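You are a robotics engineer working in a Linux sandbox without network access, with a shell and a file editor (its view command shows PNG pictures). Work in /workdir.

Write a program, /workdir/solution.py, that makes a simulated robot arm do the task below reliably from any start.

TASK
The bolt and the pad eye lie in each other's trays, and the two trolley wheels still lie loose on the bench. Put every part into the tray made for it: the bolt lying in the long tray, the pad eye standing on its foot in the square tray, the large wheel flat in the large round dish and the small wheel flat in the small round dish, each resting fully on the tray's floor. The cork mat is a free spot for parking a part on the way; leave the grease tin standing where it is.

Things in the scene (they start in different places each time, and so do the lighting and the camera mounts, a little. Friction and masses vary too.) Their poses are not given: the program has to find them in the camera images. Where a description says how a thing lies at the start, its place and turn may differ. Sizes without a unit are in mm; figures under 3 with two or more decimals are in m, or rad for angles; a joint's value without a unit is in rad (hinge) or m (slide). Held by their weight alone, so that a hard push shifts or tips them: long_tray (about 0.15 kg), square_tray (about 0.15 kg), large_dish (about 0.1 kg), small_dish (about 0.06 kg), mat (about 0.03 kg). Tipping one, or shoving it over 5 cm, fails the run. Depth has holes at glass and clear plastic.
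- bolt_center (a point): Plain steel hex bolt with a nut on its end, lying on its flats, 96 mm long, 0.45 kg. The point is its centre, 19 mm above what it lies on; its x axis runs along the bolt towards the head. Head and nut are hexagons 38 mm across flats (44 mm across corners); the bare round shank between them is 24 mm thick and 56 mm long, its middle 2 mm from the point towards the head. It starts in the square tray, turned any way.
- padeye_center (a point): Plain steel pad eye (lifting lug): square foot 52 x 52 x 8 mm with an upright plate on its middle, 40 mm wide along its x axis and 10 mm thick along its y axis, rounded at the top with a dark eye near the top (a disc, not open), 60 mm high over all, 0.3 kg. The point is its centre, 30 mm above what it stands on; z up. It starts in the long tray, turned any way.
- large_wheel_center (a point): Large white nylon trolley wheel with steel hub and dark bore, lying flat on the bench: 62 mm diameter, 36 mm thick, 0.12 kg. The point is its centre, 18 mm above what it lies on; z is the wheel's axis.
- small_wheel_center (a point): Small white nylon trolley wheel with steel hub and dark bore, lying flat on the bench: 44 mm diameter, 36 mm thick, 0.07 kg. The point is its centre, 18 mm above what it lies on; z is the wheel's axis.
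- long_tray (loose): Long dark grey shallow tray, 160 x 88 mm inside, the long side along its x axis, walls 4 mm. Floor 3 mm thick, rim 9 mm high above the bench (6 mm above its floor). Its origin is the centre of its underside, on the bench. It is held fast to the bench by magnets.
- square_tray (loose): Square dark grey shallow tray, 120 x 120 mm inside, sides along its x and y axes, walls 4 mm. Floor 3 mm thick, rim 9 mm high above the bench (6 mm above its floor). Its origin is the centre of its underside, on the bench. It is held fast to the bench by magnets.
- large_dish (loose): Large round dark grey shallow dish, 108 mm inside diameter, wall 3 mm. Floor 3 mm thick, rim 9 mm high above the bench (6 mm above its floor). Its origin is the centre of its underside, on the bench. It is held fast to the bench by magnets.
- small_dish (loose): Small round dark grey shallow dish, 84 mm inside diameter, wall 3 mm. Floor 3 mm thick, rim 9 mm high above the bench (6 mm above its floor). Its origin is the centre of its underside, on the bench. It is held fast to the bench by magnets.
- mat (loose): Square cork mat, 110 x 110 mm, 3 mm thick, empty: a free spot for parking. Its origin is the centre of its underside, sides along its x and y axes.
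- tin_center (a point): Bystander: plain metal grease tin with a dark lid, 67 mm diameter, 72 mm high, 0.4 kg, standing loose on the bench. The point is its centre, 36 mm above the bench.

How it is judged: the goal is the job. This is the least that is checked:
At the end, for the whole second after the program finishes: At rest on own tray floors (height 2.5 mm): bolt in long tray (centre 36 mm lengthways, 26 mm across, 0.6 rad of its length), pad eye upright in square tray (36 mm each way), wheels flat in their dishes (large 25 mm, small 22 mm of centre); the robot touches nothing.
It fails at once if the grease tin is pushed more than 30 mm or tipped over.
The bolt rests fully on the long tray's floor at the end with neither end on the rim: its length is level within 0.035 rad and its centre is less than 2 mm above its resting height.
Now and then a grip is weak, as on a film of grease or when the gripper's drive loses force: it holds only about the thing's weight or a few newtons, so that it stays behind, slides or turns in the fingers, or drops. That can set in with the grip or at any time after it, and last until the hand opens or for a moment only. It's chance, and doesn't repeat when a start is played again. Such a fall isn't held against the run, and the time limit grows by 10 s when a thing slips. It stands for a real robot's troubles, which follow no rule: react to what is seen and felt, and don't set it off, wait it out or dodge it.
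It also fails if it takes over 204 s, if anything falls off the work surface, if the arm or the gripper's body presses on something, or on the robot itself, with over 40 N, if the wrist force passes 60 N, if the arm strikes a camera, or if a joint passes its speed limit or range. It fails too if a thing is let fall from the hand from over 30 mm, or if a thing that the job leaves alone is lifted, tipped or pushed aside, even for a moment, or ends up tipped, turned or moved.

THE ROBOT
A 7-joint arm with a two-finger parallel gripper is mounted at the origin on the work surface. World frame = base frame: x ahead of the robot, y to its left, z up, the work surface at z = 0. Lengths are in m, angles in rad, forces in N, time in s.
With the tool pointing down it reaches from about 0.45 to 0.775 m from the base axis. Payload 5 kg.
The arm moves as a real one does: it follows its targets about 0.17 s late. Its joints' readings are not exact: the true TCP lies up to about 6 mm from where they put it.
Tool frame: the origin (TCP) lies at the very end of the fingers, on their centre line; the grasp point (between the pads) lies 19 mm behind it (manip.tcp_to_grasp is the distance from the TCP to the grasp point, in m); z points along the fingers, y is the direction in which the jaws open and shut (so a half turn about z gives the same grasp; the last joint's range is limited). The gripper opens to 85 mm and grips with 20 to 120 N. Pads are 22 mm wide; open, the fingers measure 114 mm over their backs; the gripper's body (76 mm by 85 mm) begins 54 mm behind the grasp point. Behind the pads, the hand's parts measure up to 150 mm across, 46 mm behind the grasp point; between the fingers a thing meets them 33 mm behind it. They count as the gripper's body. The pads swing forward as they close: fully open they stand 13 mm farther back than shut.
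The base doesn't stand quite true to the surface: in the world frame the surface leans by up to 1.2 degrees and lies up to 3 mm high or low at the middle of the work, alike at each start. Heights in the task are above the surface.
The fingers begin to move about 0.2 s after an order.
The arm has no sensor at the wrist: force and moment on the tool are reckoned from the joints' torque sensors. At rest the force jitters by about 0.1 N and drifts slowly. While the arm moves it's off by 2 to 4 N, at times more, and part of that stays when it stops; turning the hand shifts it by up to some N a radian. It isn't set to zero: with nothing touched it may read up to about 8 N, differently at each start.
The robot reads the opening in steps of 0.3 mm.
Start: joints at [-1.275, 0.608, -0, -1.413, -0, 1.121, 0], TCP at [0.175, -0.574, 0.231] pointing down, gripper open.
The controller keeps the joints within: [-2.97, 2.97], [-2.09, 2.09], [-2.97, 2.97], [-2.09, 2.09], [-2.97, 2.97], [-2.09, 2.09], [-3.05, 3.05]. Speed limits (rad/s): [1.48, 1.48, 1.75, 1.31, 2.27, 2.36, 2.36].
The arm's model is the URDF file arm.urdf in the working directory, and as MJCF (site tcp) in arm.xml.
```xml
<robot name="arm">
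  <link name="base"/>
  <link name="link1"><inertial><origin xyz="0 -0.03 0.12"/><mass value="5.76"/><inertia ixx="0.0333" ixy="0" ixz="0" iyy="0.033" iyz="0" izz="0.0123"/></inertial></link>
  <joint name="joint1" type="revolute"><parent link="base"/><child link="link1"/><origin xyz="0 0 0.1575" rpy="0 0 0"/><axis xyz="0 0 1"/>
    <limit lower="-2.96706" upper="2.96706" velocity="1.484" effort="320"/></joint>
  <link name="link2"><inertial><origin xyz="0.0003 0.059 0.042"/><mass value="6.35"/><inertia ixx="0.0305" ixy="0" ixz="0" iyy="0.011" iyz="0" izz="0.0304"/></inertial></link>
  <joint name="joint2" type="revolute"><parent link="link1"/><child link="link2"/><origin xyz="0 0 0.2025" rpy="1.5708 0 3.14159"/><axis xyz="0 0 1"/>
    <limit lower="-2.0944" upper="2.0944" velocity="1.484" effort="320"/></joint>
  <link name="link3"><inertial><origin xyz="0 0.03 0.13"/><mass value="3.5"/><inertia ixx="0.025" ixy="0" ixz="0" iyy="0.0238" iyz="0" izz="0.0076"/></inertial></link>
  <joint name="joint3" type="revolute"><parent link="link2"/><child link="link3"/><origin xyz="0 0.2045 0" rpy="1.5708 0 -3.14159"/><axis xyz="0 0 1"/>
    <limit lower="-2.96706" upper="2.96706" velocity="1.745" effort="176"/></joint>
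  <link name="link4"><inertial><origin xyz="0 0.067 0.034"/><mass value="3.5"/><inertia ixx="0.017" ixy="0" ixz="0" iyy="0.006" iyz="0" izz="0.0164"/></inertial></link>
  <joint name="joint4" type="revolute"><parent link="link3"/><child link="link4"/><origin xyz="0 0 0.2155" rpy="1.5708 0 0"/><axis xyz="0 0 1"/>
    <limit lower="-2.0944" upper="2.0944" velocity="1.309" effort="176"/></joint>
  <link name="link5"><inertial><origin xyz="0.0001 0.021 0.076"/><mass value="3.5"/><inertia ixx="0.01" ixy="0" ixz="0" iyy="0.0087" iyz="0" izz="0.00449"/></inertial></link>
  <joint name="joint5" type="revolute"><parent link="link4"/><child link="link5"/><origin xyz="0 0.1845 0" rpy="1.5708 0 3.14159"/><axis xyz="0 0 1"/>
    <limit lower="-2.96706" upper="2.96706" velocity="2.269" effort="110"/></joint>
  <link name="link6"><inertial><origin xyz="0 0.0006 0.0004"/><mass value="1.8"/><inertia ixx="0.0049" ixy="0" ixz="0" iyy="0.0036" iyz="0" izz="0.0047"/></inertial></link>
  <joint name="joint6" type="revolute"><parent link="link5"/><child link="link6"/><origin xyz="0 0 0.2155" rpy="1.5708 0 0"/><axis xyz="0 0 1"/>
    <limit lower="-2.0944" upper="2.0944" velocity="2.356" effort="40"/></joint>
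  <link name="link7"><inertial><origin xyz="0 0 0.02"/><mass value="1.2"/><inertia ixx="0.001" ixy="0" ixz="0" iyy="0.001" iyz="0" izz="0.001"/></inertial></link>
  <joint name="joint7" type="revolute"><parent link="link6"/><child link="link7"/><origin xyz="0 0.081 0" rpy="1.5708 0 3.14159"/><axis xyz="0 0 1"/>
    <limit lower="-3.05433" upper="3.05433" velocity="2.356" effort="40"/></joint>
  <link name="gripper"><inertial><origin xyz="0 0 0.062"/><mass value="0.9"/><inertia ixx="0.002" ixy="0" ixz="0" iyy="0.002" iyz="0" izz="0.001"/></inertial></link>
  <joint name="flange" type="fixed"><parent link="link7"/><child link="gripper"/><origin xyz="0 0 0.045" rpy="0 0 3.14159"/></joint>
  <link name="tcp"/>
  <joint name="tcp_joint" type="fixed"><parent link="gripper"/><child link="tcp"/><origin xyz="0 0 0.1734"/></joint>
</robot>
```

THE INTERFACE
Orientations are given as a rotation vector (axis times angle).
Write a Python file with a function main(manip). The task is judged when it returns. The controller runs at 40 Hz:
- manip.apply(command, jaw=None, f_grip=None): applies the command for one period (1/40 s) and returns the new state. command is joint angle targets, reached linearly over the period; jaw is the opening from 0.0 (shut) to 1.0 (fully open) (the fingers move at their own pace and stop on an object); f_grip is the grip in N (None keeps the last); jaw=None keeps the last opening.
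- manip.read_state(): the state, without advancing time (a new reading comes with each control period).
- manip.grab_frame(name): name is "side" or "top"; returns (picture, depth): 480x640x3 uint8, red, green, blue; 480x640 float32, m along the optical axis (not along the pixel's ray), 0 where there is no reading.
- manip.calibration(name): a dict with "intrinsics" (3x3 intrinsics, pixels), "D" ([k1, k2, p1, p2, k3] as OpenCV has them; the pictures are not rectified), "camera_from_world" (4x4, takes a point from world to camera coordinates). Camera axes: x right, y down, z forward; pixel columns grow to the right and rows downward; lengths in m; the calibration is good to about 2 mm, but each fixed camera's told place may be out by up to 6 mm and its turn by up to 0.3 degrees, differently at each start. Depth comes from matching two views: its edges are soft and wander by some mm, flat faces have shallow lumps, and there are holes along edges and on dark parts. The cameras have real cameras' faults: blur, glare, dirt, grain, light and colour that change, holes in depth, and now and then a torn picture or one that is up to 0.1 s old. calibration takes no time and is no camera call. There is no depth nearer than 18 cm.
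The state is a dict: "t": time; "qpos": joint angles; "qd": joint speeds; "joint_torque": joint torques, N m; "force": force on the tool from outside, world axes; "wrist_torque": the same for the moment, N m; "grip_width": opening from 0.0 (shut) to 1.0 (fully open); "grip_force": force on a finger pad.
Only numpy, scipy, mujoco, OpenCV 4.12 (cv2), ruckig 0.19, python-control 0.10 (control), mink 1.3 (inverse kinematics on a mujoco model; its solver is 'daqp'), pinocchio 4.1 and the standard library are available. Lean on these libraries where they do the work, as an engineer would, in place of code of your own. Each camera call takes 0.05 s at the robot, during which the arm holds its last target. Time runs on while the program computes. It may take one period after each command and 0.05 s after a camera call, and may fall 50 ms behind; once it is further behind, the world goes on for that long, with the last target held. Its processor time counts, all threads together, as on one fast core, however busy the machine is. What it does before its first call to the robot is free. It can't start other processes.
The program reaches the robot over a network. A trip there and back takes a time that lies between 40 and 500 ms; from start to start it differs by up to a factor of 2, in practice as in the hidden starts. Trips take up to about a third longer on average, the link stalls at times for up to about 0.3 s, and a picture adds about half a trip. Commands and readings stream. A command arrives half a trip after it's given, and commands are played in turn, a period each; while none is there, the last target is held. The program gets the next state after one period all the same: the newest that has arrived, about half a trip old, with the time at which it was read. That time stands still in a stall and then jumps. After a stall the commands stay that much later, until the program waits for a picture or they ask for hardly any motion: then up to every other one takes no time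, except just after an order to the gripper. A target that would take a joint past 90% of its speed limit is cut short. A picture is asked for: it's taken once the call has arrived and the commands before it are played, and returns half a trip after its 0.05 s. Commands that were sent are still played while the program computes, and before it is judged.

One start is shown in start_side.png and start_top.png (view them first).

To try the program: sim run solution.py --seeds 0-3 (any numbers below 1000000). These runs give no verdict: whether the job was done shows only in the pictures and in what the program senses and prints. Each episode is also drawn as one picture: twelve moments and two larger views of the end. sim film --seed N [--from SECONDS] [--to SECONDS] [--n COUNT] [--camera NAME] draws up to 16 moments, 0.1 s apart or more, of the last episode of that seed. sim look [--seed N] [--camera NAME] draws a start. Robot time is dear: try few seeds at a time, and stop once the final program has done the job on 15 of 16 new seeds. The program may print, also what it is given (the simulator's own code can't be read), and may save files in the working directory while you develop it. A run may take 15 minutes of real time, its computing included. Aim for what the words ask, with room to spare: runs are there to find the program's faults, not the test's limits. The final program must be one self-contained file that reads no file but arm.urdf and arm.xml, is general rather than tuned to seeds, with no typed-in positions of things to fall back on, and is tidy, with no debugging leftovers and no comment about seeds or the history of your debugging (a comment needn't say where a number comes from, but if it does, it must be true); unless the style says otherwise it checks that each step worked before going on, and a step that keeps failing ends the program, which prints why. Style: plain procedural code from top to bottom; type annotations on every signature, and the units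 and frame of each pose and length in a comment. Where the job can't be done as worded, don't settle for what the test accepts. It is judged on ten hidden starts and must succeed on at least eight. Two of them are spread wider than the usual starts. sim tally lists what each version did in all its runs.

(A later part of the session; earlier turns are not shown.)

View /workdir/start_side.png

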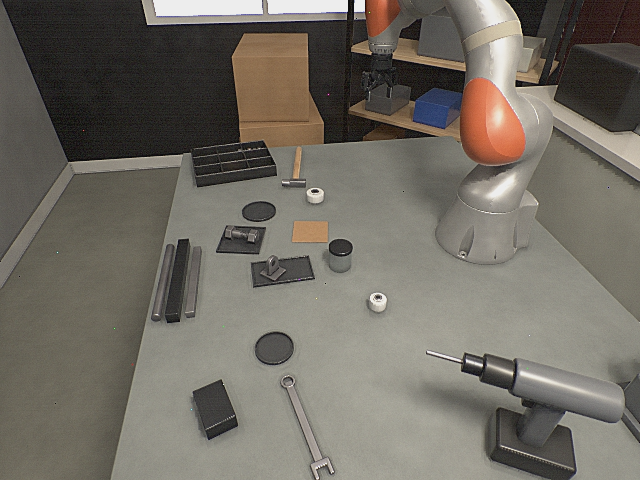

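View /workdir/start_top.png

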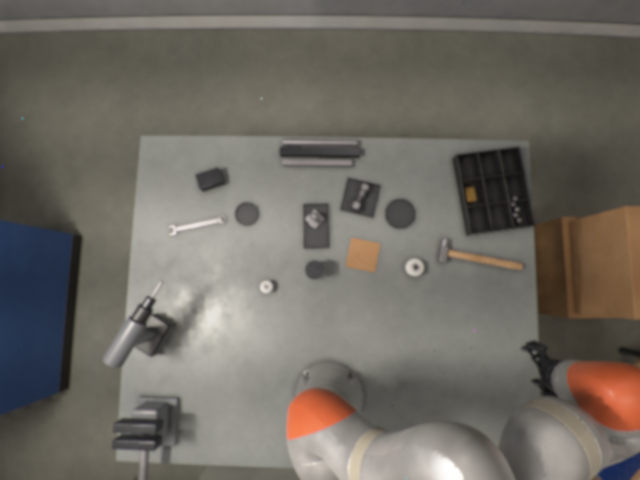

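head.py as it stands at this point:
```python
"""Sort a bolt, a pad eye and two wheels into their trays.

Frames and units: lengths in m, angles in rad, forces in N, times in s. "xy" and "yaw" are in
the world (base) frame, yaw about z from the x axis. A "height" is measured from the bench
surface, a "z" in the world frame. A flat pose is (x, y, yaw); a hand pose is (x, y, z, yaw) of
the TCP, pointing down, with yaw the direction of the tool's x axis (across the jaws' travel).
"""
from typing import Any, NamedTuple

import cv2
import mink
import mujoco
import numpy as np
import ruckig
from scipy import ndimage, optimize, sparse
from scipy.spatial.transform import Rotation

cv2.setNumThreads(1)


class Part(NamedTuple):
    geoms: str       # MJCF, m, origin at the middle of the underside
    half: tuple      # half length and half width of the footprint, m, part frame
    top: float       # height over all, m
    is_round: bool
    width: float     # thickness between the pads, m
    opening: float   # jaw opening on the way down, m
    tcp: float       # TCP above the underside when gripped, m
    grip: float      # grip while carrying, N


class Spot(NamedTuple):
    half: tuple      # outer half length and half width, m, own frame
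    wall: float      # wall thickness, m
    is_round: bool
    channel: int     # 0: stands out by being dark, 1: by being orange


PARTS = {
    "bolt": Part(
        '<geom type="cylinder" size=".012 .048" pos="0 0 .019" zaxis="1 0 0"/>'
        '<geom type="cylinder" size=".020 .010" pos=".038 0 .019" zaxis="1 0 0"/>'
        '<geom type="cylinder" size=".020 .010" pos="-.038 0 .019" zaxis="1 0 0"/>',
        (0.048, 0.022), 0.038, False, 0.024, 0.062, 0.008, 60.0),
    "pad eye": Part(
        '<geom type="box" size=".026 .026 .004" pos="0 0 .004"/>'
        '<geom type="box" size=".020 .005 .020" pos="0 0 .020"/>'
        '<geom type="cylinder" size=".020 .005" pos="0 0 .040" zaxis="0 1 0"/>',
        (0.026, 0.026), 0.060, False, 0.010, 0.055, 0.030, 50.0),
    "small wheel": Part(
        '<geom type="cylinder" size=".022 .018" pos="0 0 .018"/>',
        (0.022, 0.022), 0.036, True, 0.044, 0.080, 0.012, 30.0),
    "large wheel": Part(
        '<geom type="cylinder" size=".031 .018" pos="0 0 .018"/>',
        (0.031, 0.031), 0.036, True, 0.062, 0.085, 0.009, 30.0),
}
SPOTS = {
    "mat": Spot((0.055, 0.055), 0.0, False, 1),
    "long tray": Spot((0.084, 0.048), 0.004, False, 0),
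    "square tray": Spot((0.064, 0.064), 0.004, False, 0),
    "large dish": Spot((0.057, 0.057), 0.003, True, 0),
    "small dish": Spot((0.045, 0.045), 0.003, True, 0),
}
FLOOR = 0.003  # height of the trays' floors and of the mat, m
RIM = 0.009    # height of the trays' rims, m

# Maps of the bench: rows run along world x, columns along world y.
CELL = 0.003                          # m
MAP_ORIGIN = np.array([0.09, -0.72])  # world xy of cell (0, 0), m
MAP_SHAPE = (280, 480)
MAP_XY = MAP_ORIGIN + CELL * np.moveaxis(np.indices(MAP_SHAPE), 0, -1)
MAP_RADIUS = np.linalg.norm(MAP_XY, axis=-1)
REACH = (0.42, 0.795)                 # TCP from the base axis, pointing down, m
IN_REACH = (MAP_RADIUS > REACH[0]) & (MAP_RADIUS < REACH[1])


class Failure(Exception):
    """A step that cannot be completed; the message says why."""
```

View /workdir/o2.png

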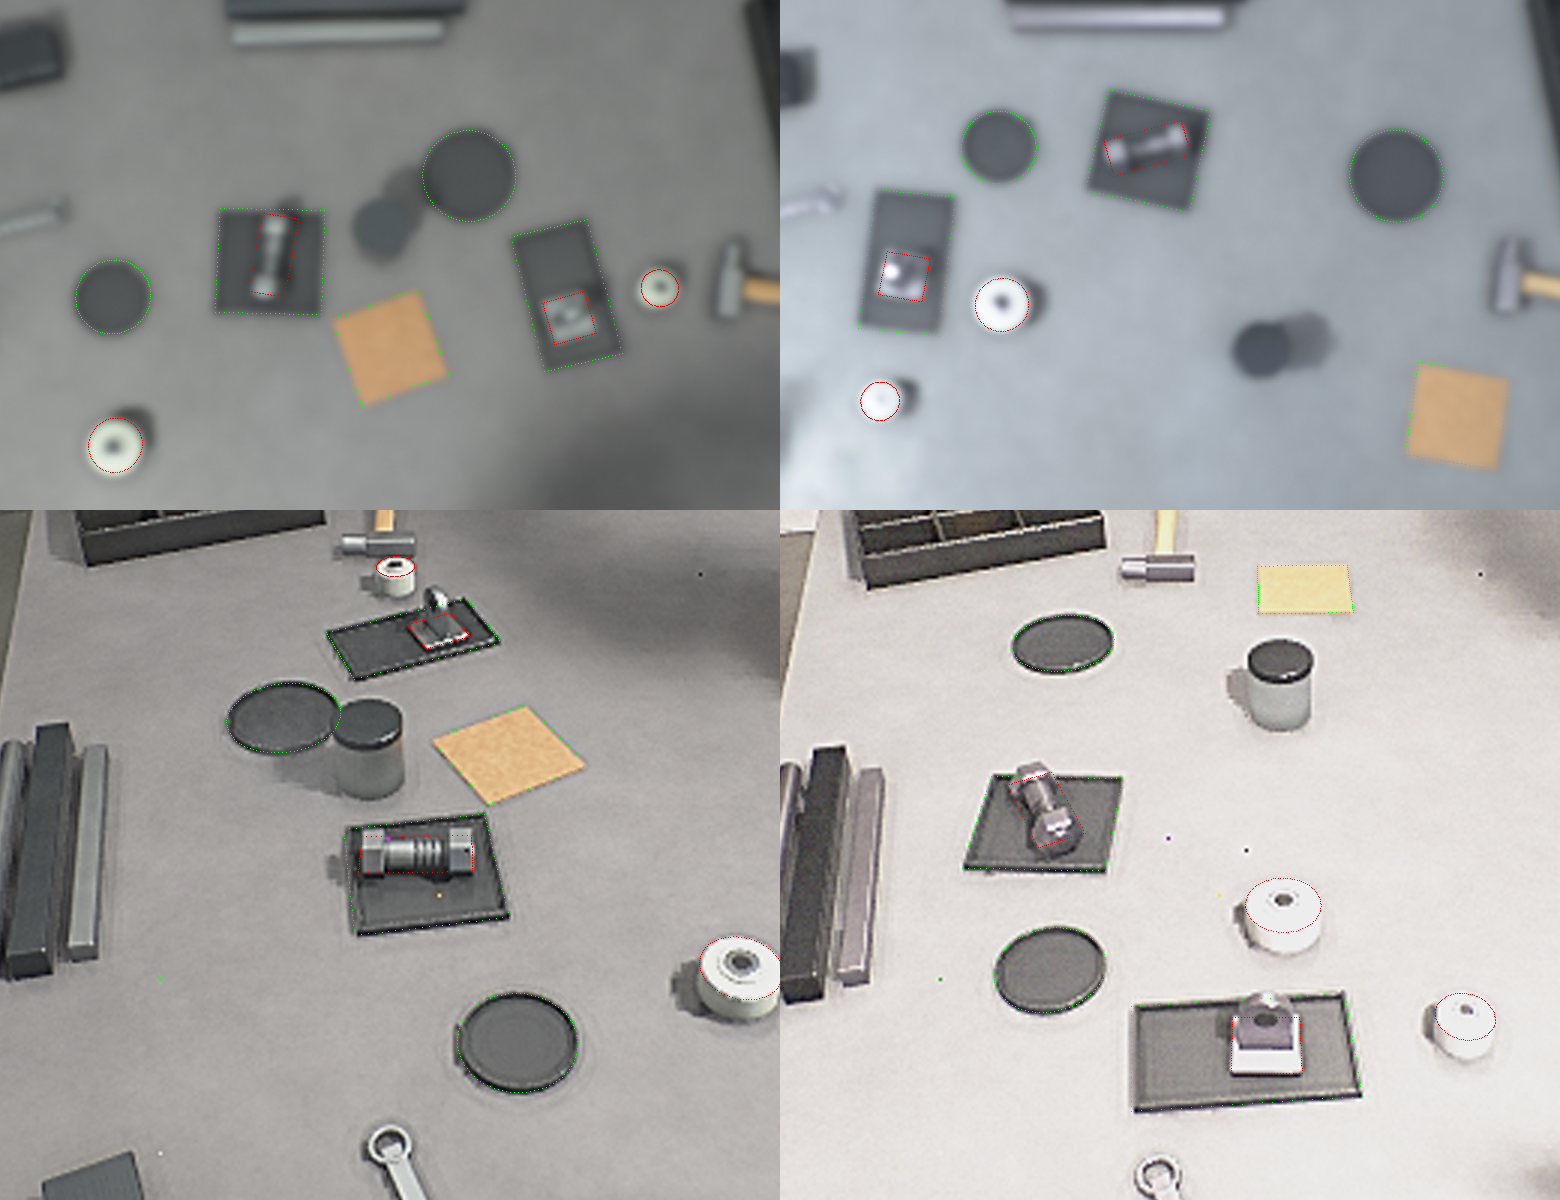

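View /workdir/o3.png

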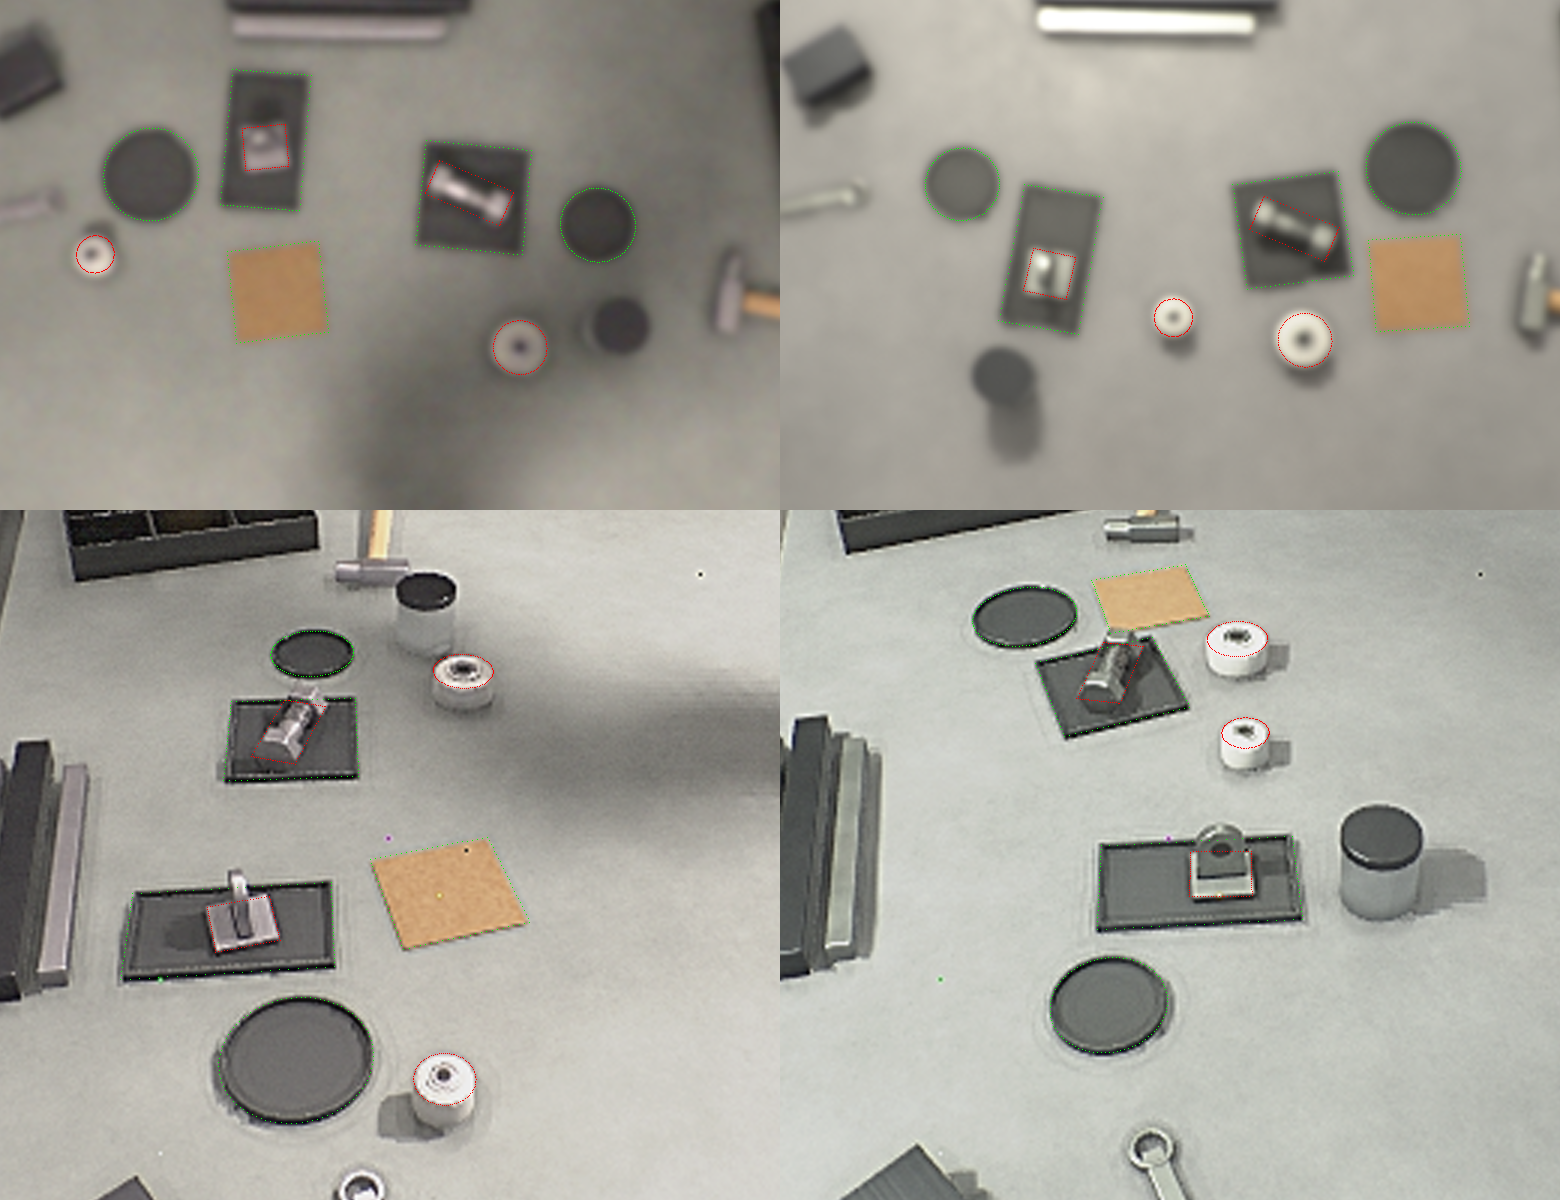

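```bash
cd /workdir; cat > arm.py <<'E'

# ---------------------------------------------------------------- arm

PERIOD = 0.025                    # s
FULL_OPENING = 0.085              # m
JOINT_SPEED = np.array([1.1, 0.9, 1.0, 0.9, 1.5, 1.5, 1.8])  # rad/s, well under the limits
JOINT_ACCEL = np.array([2.2, 2.2, 2.2, 2.2, 4.0, 4.0, 5.0])  # rad/s^2


@dataclass
class Arm:
    manip: Any
    kinematics: mink.Configuration
    state: dict          # newest reading
    command: np.ndarray  # last joint targets, rad
    home: np.ndarray     # joint angles at which the arm is out of the cameras' way, rad


def hand_pose(arm: Arm, joints: np.ndarray) -> np.ndarray:
    """Hand pose (x, y, z, yaw) at the given joint angles."""
    arm.kinematics.update(joints)
    tcp = arm.kinematics.get_transform_frame_to_world("tcp", "site").as_matrix()
    return np.r_[tcp[:3, 3], np.arctan2(tcp[1, 0], tcp[0, 0])]


def solve_joints(arm: Arm, pose: np.ndarray, seed: np.ndarray) -> np.ndarray:
    """Joint angles near seed for a hand pose, with the elbow kept straight up."""
    task = mink.FrameTask("tcp", "site", position_cost=1.0, orientation_cost=0.5)
    down = mink.SO3.from_rpy_radians(np.pi, 0.0, pose[3])
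    task.set_target(mink.SE3.from_rotation_and_translation(down, pose[:3]))
    elbow = mink.PostureTask(arm.kinematics.model, cost=[0, 0, 0.1, 0, 0, 0, 0])
    elbow.set_target(np.zeros(7))
    arm.kinematics.update(seed)
    for _ in range(40):
        if np.abs(task.compute_error(arm.kinematics)).max() < 2e-5:
            return arm.kinematics.q.copy()
        step = mink.solve_ik(arm.kinematics, [task, elbow], 1.0, "daqp", damping=1e-5)
        arm.kinematics.integrate_inplace(step / max(1.0, np.abs(step).max() / 0.4), 1.0)
    raise Failure(f"the hand cannot reach {pose[:3].round(3)}")


def wrist_angle(xy: np.ndarray, yaw: float) -> float:
    """Angle of the last joint, within a half turn either way, for the hand at xy with yaw."""
    return (np.arctan2(xy[1], xy[0]) - yaw + WRIST_ZERO + np.pi) % (2 * np.pi) - np.pi
WRIST_ZERO=0.0

def send(arm: Arm, joints: np.ndarray) -> None:
    arm.command = joints
    arm.state = arm.manip.apply(joints)
    LOG(arm)


def wait(arm: Arm, seconds: float) -> None:
    for _ in range(round(seconds / PERIOD)):
        send(arm, arm.command)


def settle(arm: Arm) -> None:
    """Hold the target until the readings show the arm at rest on it."""
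    for _ in range(round(3.0 / PERIOD)):
        send(arm, arm.command)
        if (np.abs(arm.state["qpos"] - arm.command).max() < 0.003
                and np.abs(arm.state["qd"]).max() < 0.01):
            return


def timed(start: np.ndarray, end: np.ndarray, speed: np.ndarray, accel: np.ndarray) -> np.ndarray:
    """A jerk-limited straight move from rest to rest, one row per period."""
    request = ruckig.InputParameter(len(start))
    request.current_position, request.target_position = list(start), list(end)
    request.max_velocity, request.max_acceleration = list(speed), list(accel)
    request.max_jerk = list(8 * np.asarray(accel))
    request.synchronization = ruckig.Synchronization.Phase
    move = ruckig.Trajectory(len(start))
    ruckig.Ruckig(len(start)).calculate(request, move)
    times = PERIOD * np.arange(1, move.duration / PERIOD + 2)
    return np.array([move.at_time(min(t, move.duration))[0] for t in times])


def swing(arm: Arm, joints: np.ndarray) -> None:
    for target in timed(arm.command, joints, JOINT_SPEED, JOINT_ACCEL):
        send(arm, target)


def swing_over(arm: Arm, pose: np.ndarray) -> None:
    """Swing the empty hand to a hand pose that is clear of everything on the bench."""
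    seed = np.r_[np.arctan2(pose[1], pose[0]), arm.home[1:6], wrist_angle(pose[:2], pose[3])]
    swing(arm, solve_joints(arm, pose, seed))


def move_to_z(arm: Arm, z: float, speed: float) -> None:
    """Move the hand straight up or down to world z, m, at up to speed, m/s."""
    pose = hand_pose(arm, arm.command)
    for pose[2], in timed([pose[2]], [z], [speed], [0.8]):
        send(arm, solve_joints(arm, pose, arm.command))
E
sed -i 's/^from typing/from dataclasses import dataclass\nfrom typing/' head.py
cat > probe_main.py <<'E'
import pickle,os
DBG=print
L=[]
def LOG(arm):
    s=arm.state;L.append(np.r_[s['t'],hand_pose(arm,arm.command)[2],hand_pose(arm,s['qpos'])[2],s['force'],s['grip_width'],s['grip_force']])
def main(manip):
    kin=mink.Configuration(mujoco.MjModel.from_xml_path('arm.xml'))
    s=manip.read_state();arm=Arm(manip,kin,s,s['qpos'].copy(),s['qpos'].copy())
    print(hand_pose(arm,arm.command))
    top,side=capture(manip,'top'),capture(manip,'side')
    off=camera_offset(top,side);views=[shifted(top,off/2),shifted(side,-off/2)]
    H=height_map(views);spots=find_spots(views,H)
    plane=(top.plane+side.plane)/2
    manip.apply(arm.command,jaw=0.0,f_grip=30)
    for n in('mat','large dish','small dish'):
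        xy=spots[n][:2];z=plane@np.r_[xy,1]+FLOOR
        swing_over(arm,np.r_[xy,z+.14,np.arctan2(xy[1],xy[0])+WRIST_ZERO])
        move_to_z(arm,z+.012,.2);settle(arm);wait(arm,.3)
        f0=arm.state['force'][2];p=hand_pose(arm,arm.command)
        while p[2]>z-.015 and arm.state['force'][2]-f0<8:
            p[2]-=.005*PERIOD;send(arm,solve_joints(arm,p,arm.command))
        print(n,xy,'contact err',hand_pose(arm,arm.state['qpos'])[2]-z,'top/side',(top.plane-plane)@np.r_[xy,1])
        wait(arm,.8);move_to_z(arm,z+.14,.2)
    pickle.dump(np.array(L),open(f'probe_{os.getpid()}.pkl','wb'))
E
python - <<'E'
exec(open('head.py').read()+open('arm.py').read())
kin=mink.Configuration(mujoco.MjModel.from_xml_path('arm.xml'))
q=np.array([-1.275, 0.608, -0, -1.413, -0, 1.121, 0]);a=Arm(None,kin,{},q,q)
print(hand_pose(a,q),hand_pose(a,q+[0,0,0,0,0,0,.3]))
E
```

```text
[ 0.17488168 -0.57388069  0.23127135 -1.27499758] [ 0.17488168 -0.57388069  0.23127135 -1.5749976 ]
```

```bash
cd /workdir; cat head.py vision.py arm.py probe_main.py > probe.py; sim run probe.py --seeds 0-2 | grep -v "^    [a-z ]* \[[^]]*\] 0\.[0-9]*$"
python - <<'E'
import pickle,glob,numpy as np
np.set_printoptions(suppress=True,precision=4,linewidth=150)
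L=pickle.load(open(sorted(glob.glob('probe_*.pkl'))[0],'rb'))
print(L[:40:3])
i=np.argmax(L[:,5]-np.median(L[:,5])>6);print(L[i-150:i+50:4])
E
```

```text
seed 0: stopped at 24.17 s: the force at the wrist passed 60 N (24.17 s, 0.8 s of it while the program computed)
  peaks (forces smoothed over 0.04 s; joint_speed as a share of its limit): {'wrist_N': 60.07, 'joint_speed': 0.74}
  printed:
    [ 0.17490011 -0.57393334  0.23132143 -1.27500366]
    mat [0.50189685 0.33878206] contact err 0.0016142987099440967 top/side -0.0018916014376093074
    large dish [0.63155552 0.25062953] contact err 0.0024863564586888025 top/side -0.0013966411019117695
    small dish [0.66934901 0.05508118] contact err 0.0029543593588649327 top/side -0.0011684468913837555
seed 1: stopped at 10.34 s: the force at the wrist passed 60 N (10.34 s, 0.78 s of it while the program computed)
  peaks (forces smoothed over 0.04 s; joint_speed as a share of its limit): {'wrist_N': 61.54, 'joint_speed': 0.74}
  printed:
    [ 0.17489728 -0.57392621  0.23131641 -1.27499421]
    mat [0.44563408 0.01066397] contact err 0.0026170859097648 top/side -0.0015674411595609213
seed 2: stopped at 8.02 s: the force at the wrist passed 60 N (8.02 s, 0.79 s of it while the program computed)
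  peaks (forces smoothed over 0.04 s; joint_speed as a share of its limit): {'wrist_N': 60.94, 'joint_speed': 0.74}
  printed:
    [ 0.17490222 -0.57392576  0.23131809 -1.2749849 ]
    mat [ 0.48053556 -0.07121141] contact err 0.008610366880760816 top/side 0.0037900472123614357
seed 0 drawn, picture: /workdir/pics/film_11_0.png
seed 1 drawn, picture: /workdir/pics/film_11_1.png
seed 2 drawn, picture: /workdir/pics/film_11_2.png
3 run
Traceback (most recent call last):
  File "<stdin>", line 3, in <module>
IndexError: list index out of range
```

```bash
cd /workdir; python - <<'E'
s=open('probe_main.py').read()
s=s.replace("p[2]-=.005*PERIOD","p[2]-=.0015*PERIOD").replace("f0<8","f0<4").replace("z+.012","z+.009").replace("wait(arm,.8);","pickle.dump(np.array(L),open('probe_x.pkl','wb'));wait(arm,.6);pickle.dump(np.array(L),open('probe_x.pkl','wb'));")
open('probe_main.py','w').write(s)
E
cat head.py vision.py arm.py probe_main.py > probe.py; sim run probe.py --seeds 0 | grep -v "^    [a-z ]* \[[^]]*\] 0\.[0-9]*$"
python - <<'E'
import pickle,glob,numpy as np
np.set_printoptions(suppress=True,precision=4,linewidth=150)
L=pickle.load(open('probe_x.pkl','rb'))
print(L[:50:4])
i=np.argmax(L[:,5]-np.median(L[:,5])>8);print(L[i-290:i-20:8]);print(L[i-20:i+50:2])
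E
```

```text
seed 0: ran (34.13 s, 0.77 s of it while the program computed)
  peaks (forces smoothed over 0.04 s; joint_speed as a share of its limit): {'wrist_N': 17.54, 'joint_speed': 0.74}
  printed:
    [ 0.17490011 -0.57393334  0.23132143 -1.27500366]
    mat [0.50189685 0.33878206] contact err 0.001698964335379284 top/side -0.0018916014376093074
    large dish [0.63155552 0.25062953] contact err 0.0025512333596169594 top/side -0.0013966411019117695
    small dish [0.66934901 0.05508118] contact err 0.002991974668862118 top/side -0.0011684468913837555
seed 0 drawn, picture: /workdir/pics/film_12_0.png
1 run
[[ 2.9417  0.2313  0.2313  3.0759  3.5252 -5.7991  1.0019  0.    ]
 [ 3.      0.2311  0.2313  3.046   3.4751 -5.8017  1.0019  0.    ]
 [ 3.1167  0.2299  0.2313  3.0894  3.4909 -5.8311  1.0019  0.    ]
 [ 3.2417  0.2278  0.2313  2.8884  3.4843 -5.6786  1.0019  0.    ]
 [ 3.2917  0.2247  0.2313  2.67    3.49   -5.6384  1.0019  0.    ]
 [ 3.45    0.2206  0.2308 -1.5213  2.7108 -5.1998  0.7878  0.    ]
 [ 3.5167  0.2157  0.2301 -2.5021  3.7665 -5.5776  0.6787  0.    ]
 [ 3.65    0.2107  0.2274 -2.0845  2.1967 -7.5736  0.4403  0.    ]
 [ 3.75    0.2058  0.2243 -2.4705  2.6492 -8.3111  0.2505  0.    ]
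 [ 3.825   0.2008  0.2213 -0.6351  0.9805 -6.3745  0.1131  0.    ]
 [ 3.9417  0.1958  0.2161 -1.4867  3.0275 -6.6406  0.      0.    ]
 [ 4.0583  0.1908  0.2109 -1.2238  3.3937 -6.0786  0.      0.    ]
 [ 4.1333  0.1858  0.2073  0.4533  0.4853 -6.4417  0.      0.    ]]
[[ 5.25    0.1468  0.1534 -4.4616 -0.6522 -6.8553  0.      0.    ]
 [ 5.45    0.1413  0.1485 -4.8619 -1.1288 -6.1055  0.      0.    ]
 [ 5.65    0.1093  0.1467 -4.3188 -2.4878 -6.322   0.      0.    ]
 [ 5.85    0.0693  0.1348 -3.7814 -1.0705 -4.8465  0.      0.    ]
 [ 6.0417  0.0312  0.1036 -4.2604 -1.3393 -5.6713  0.      0.    ]
 [ 6.2333  0.016   0.0689 -3.2133 -2.6074 -6.2734  0.      0.    ]
 [ 6.4583  0.0158  0.0318 -3.7786 -1.2936 -6.1462  0.      0.    ]
 [ 6.65    0.0158  0.018  -4.1475 -1.309  -5.5803  0.      0.    ]
 [ 6.85    0.0158  0.016  -4.439  -0.7054 -5.4722  0.      0.    ]
 [ 7.0417  0.0158  0.0159 -4.5916 -0.6115 -5.307   0.      0.    ]
 [ 7.25    0.0156  0.0159 -4.5914 -0.6076 -5.3595  0.      0.    ]
 [ 7.4333  0.0153  0.0158 -4.5466 -0.6723 -5.2506  0.      0.    ]
 [ 7.6333  0.015   0.0156 -4.3013 -0.4339 -5.3856  0.      0.    ]
 [ 7.85    0.0147  0.0153 -4.0683 -0.3485 -5.3867  0.      0.    ]
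 [ 8.0583  0.0144  0.015  -3.8989 -0.3032 -5.3938  0.      0.    ]
 [ 8.2417  0.0141  0.0147 -4.0257 -0.3664 -5.1721  0.      0.    ]
 [ 8.45    0.0138  0.0144 -4.1162 -0.3733 -5.0035  0.      0.    ]
 [ 8.6417  0.0135  0.0141 -4.111  -0.4536 -5.1032  0.      0.    ]
 [ 8.85    0.0132  0.0138 -4.0326 -0.395  -5.0813  0.      0.    ]
 [ 8.9917  0.0129  0.0136 -4.1196 -0.5255 -4.9577  0.      0.    ]
 [ 9.2333  0.0126  0.0132 -4.3563 -0.7028 -4.9384  0.      0.    ]
 [ 9.4417  0.0123  0.0129 -4.3421 -0.6426 -4.9029  0.      0.    ]
 [ 9.6583  0.012   0.0126 -4.2674 -0.9804 -5.0263  0.      0.    ]
 [ 9.85    0.0117  0.0123 -4.1008 -1.1202 -4.7879  0.      0.    ]
 [10.05    0.0114  0.012  -4.4031 -1.2656 -4.7371  0.      0.    ]
 [10.2583  0.0111  0.0117 -4.2096 -1.2997 -4.6133  0.      0.    ]
 [10.45    0.0108  0.0114 -4.1437 -1.187  -4.631   0.      0.    ]
 [10.6167  0.0105  0.0111 -4.1728 -1.1575 -4.4816  0.      0.    ]
 [10.85    0.0102  0.0108 -4.1881 -1.1    -4.3272  0.      0.    ]
 [11.0167  0.0099  0.0106 -4.1036 -1.1116 -4.5423  0.      0.    ]
 [11.25    0.0096  0.0102 -4.3915 -1.2619 -4.7203  0.      0.    ]
 [11.4417  0.0093  0.0099 -4.5299 -1.2223 -4.9041  0.      0.    ]
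 [11.6333  0.009   0.0096 -4.5829 -1.1512 -4.7802  0.      0.    ]
 [11.85    0.0087  0.0093 -4.3147 -1.2198 -4.934   0.      0.    ]]
[[11.9833  0.0085  0.0091 -4.0716 -1.1987 -4.9932  0.      0.    ]
 [12.0333  0.0084  0.009  -4.0925 -1.2867 -5.108   0.      0.    ]
 [12.0667  0.0083  0.009  -4.0328 -1.3028 -5.0935  0.      0.    ]
 [12.1167  0.0083  0.0089 -4.0199 -1.205  -5.0533  0.      0.    ]
 [12.2     0.0082  0.0088 -4.0581 -1.1817 -5.109   0.      0.    ]
 [12.25    0.0081  0.0087 -4.1222 -1.1127 -5.0454  0.      0.002 ]
 [12.3     0.008   0.0086 -4.3288 -1.0925 -4.4898  0.      0.3279]
 [12.3333  0.008   0.0086 -4.495  -1.1252 -3.3669  0.      0.8088]
 [12.3833  0.0079  0.0085 -5.043  -1.4605 -1.3127  0.      1.7807]
 [12.45    0.0079  0.0085 -5.6197 -1.9033  1.0288  0.      3.0434]
 [12.5083  0.0079  0.0085 -5.9891 -2.1972  3.2567  0.      4.1113]
 [12.5417  0.0079  0.0084 -6.2974 -2.431   4.4078  0.      4.7205]
 [12.55    0.0079  0.0084 -6.3556 -2.4509  4.7467  0.      4.8725]
 [12.6     0.0079  0.0084 -6.7186 -2.6974  6.5966  0.      5.781 ]
 [12.7083  0.0079  0.0083 -7.5767 -3.2466 10.0491  0.      7.5292]
 [12.7333  0.0079  0.0083 -7.7727 -3.3187 10.4615  0.      7.7525]
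 [12.7917  0.0079  0.0083 -7.8476 -3.3744 11.207   0.      8.0768]
 [12.8417  0.0079  0.0083 -7.9229 -3.4771 11.4731  0.      8.2198]
 [12.9     0.0079  0.0083 -7.9951 -3.4663 11.6868  0.      8.3094]
 [12.95    0.0079  0.0083 -8.0413 -3.5574 11.7174  0.      8.3503]
 [13.      0.0079  0.0083 -7.9993 -3.5645 11.7567  0.      8.373 ]
 [13.0417  0.008   0.0083 -8.0283 -3.5561 11.8167  0.      8.3822]
 [13.0917  0.009   0.0083 -8.0403 -3.5585 11.8143  0.      8.3927]
 [13.1167  0.0115  0.0083 -8.0197 -3.5858 11.787   0.      8.3957]
 [13.1667  0.016   0.0083 -8.0494 -3.5451 11.878   0.      8.402 ]
 [13.2     0.0225  0.0083 -8.029  -3.5807 11.856   0.      8.4098]
 [13.25    0.0308  0.0083 -8.065  -3.6032 11.8441  0.      8.4084]
 [13.3417  0.0404  0.0083 -8.081  -3.5623 11.6287  0.      8.2981]
 [13.3833  0.0504  0.0084 -7.5858 -3.2814  8.5498 -0.      6.8526]
 [13.425   0.0604  0.0085 -5.0816 -1.3375 -1.7686  0.      1.8196]
 [13.4667  0.0704  0.0091 -4.5854 -0.8311 -6.4836  0.      0.    ]
 [13.5417  0.0804  0.0122 -4.3644 -0.1405 -8.083   0.      0.    ]
 [13.5833  0.0904  0.0155 -3.9132 -1.494  -8.5326  0.      0.    ]
 [13.6333  0.1004  0.0209 -3.9568 -3.0106 -9.3909  0.      0.    ]
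 [13.7     0.1104  0.0306 -3.9963 -2.5242 -8.7453  0.      0.    ]]
```

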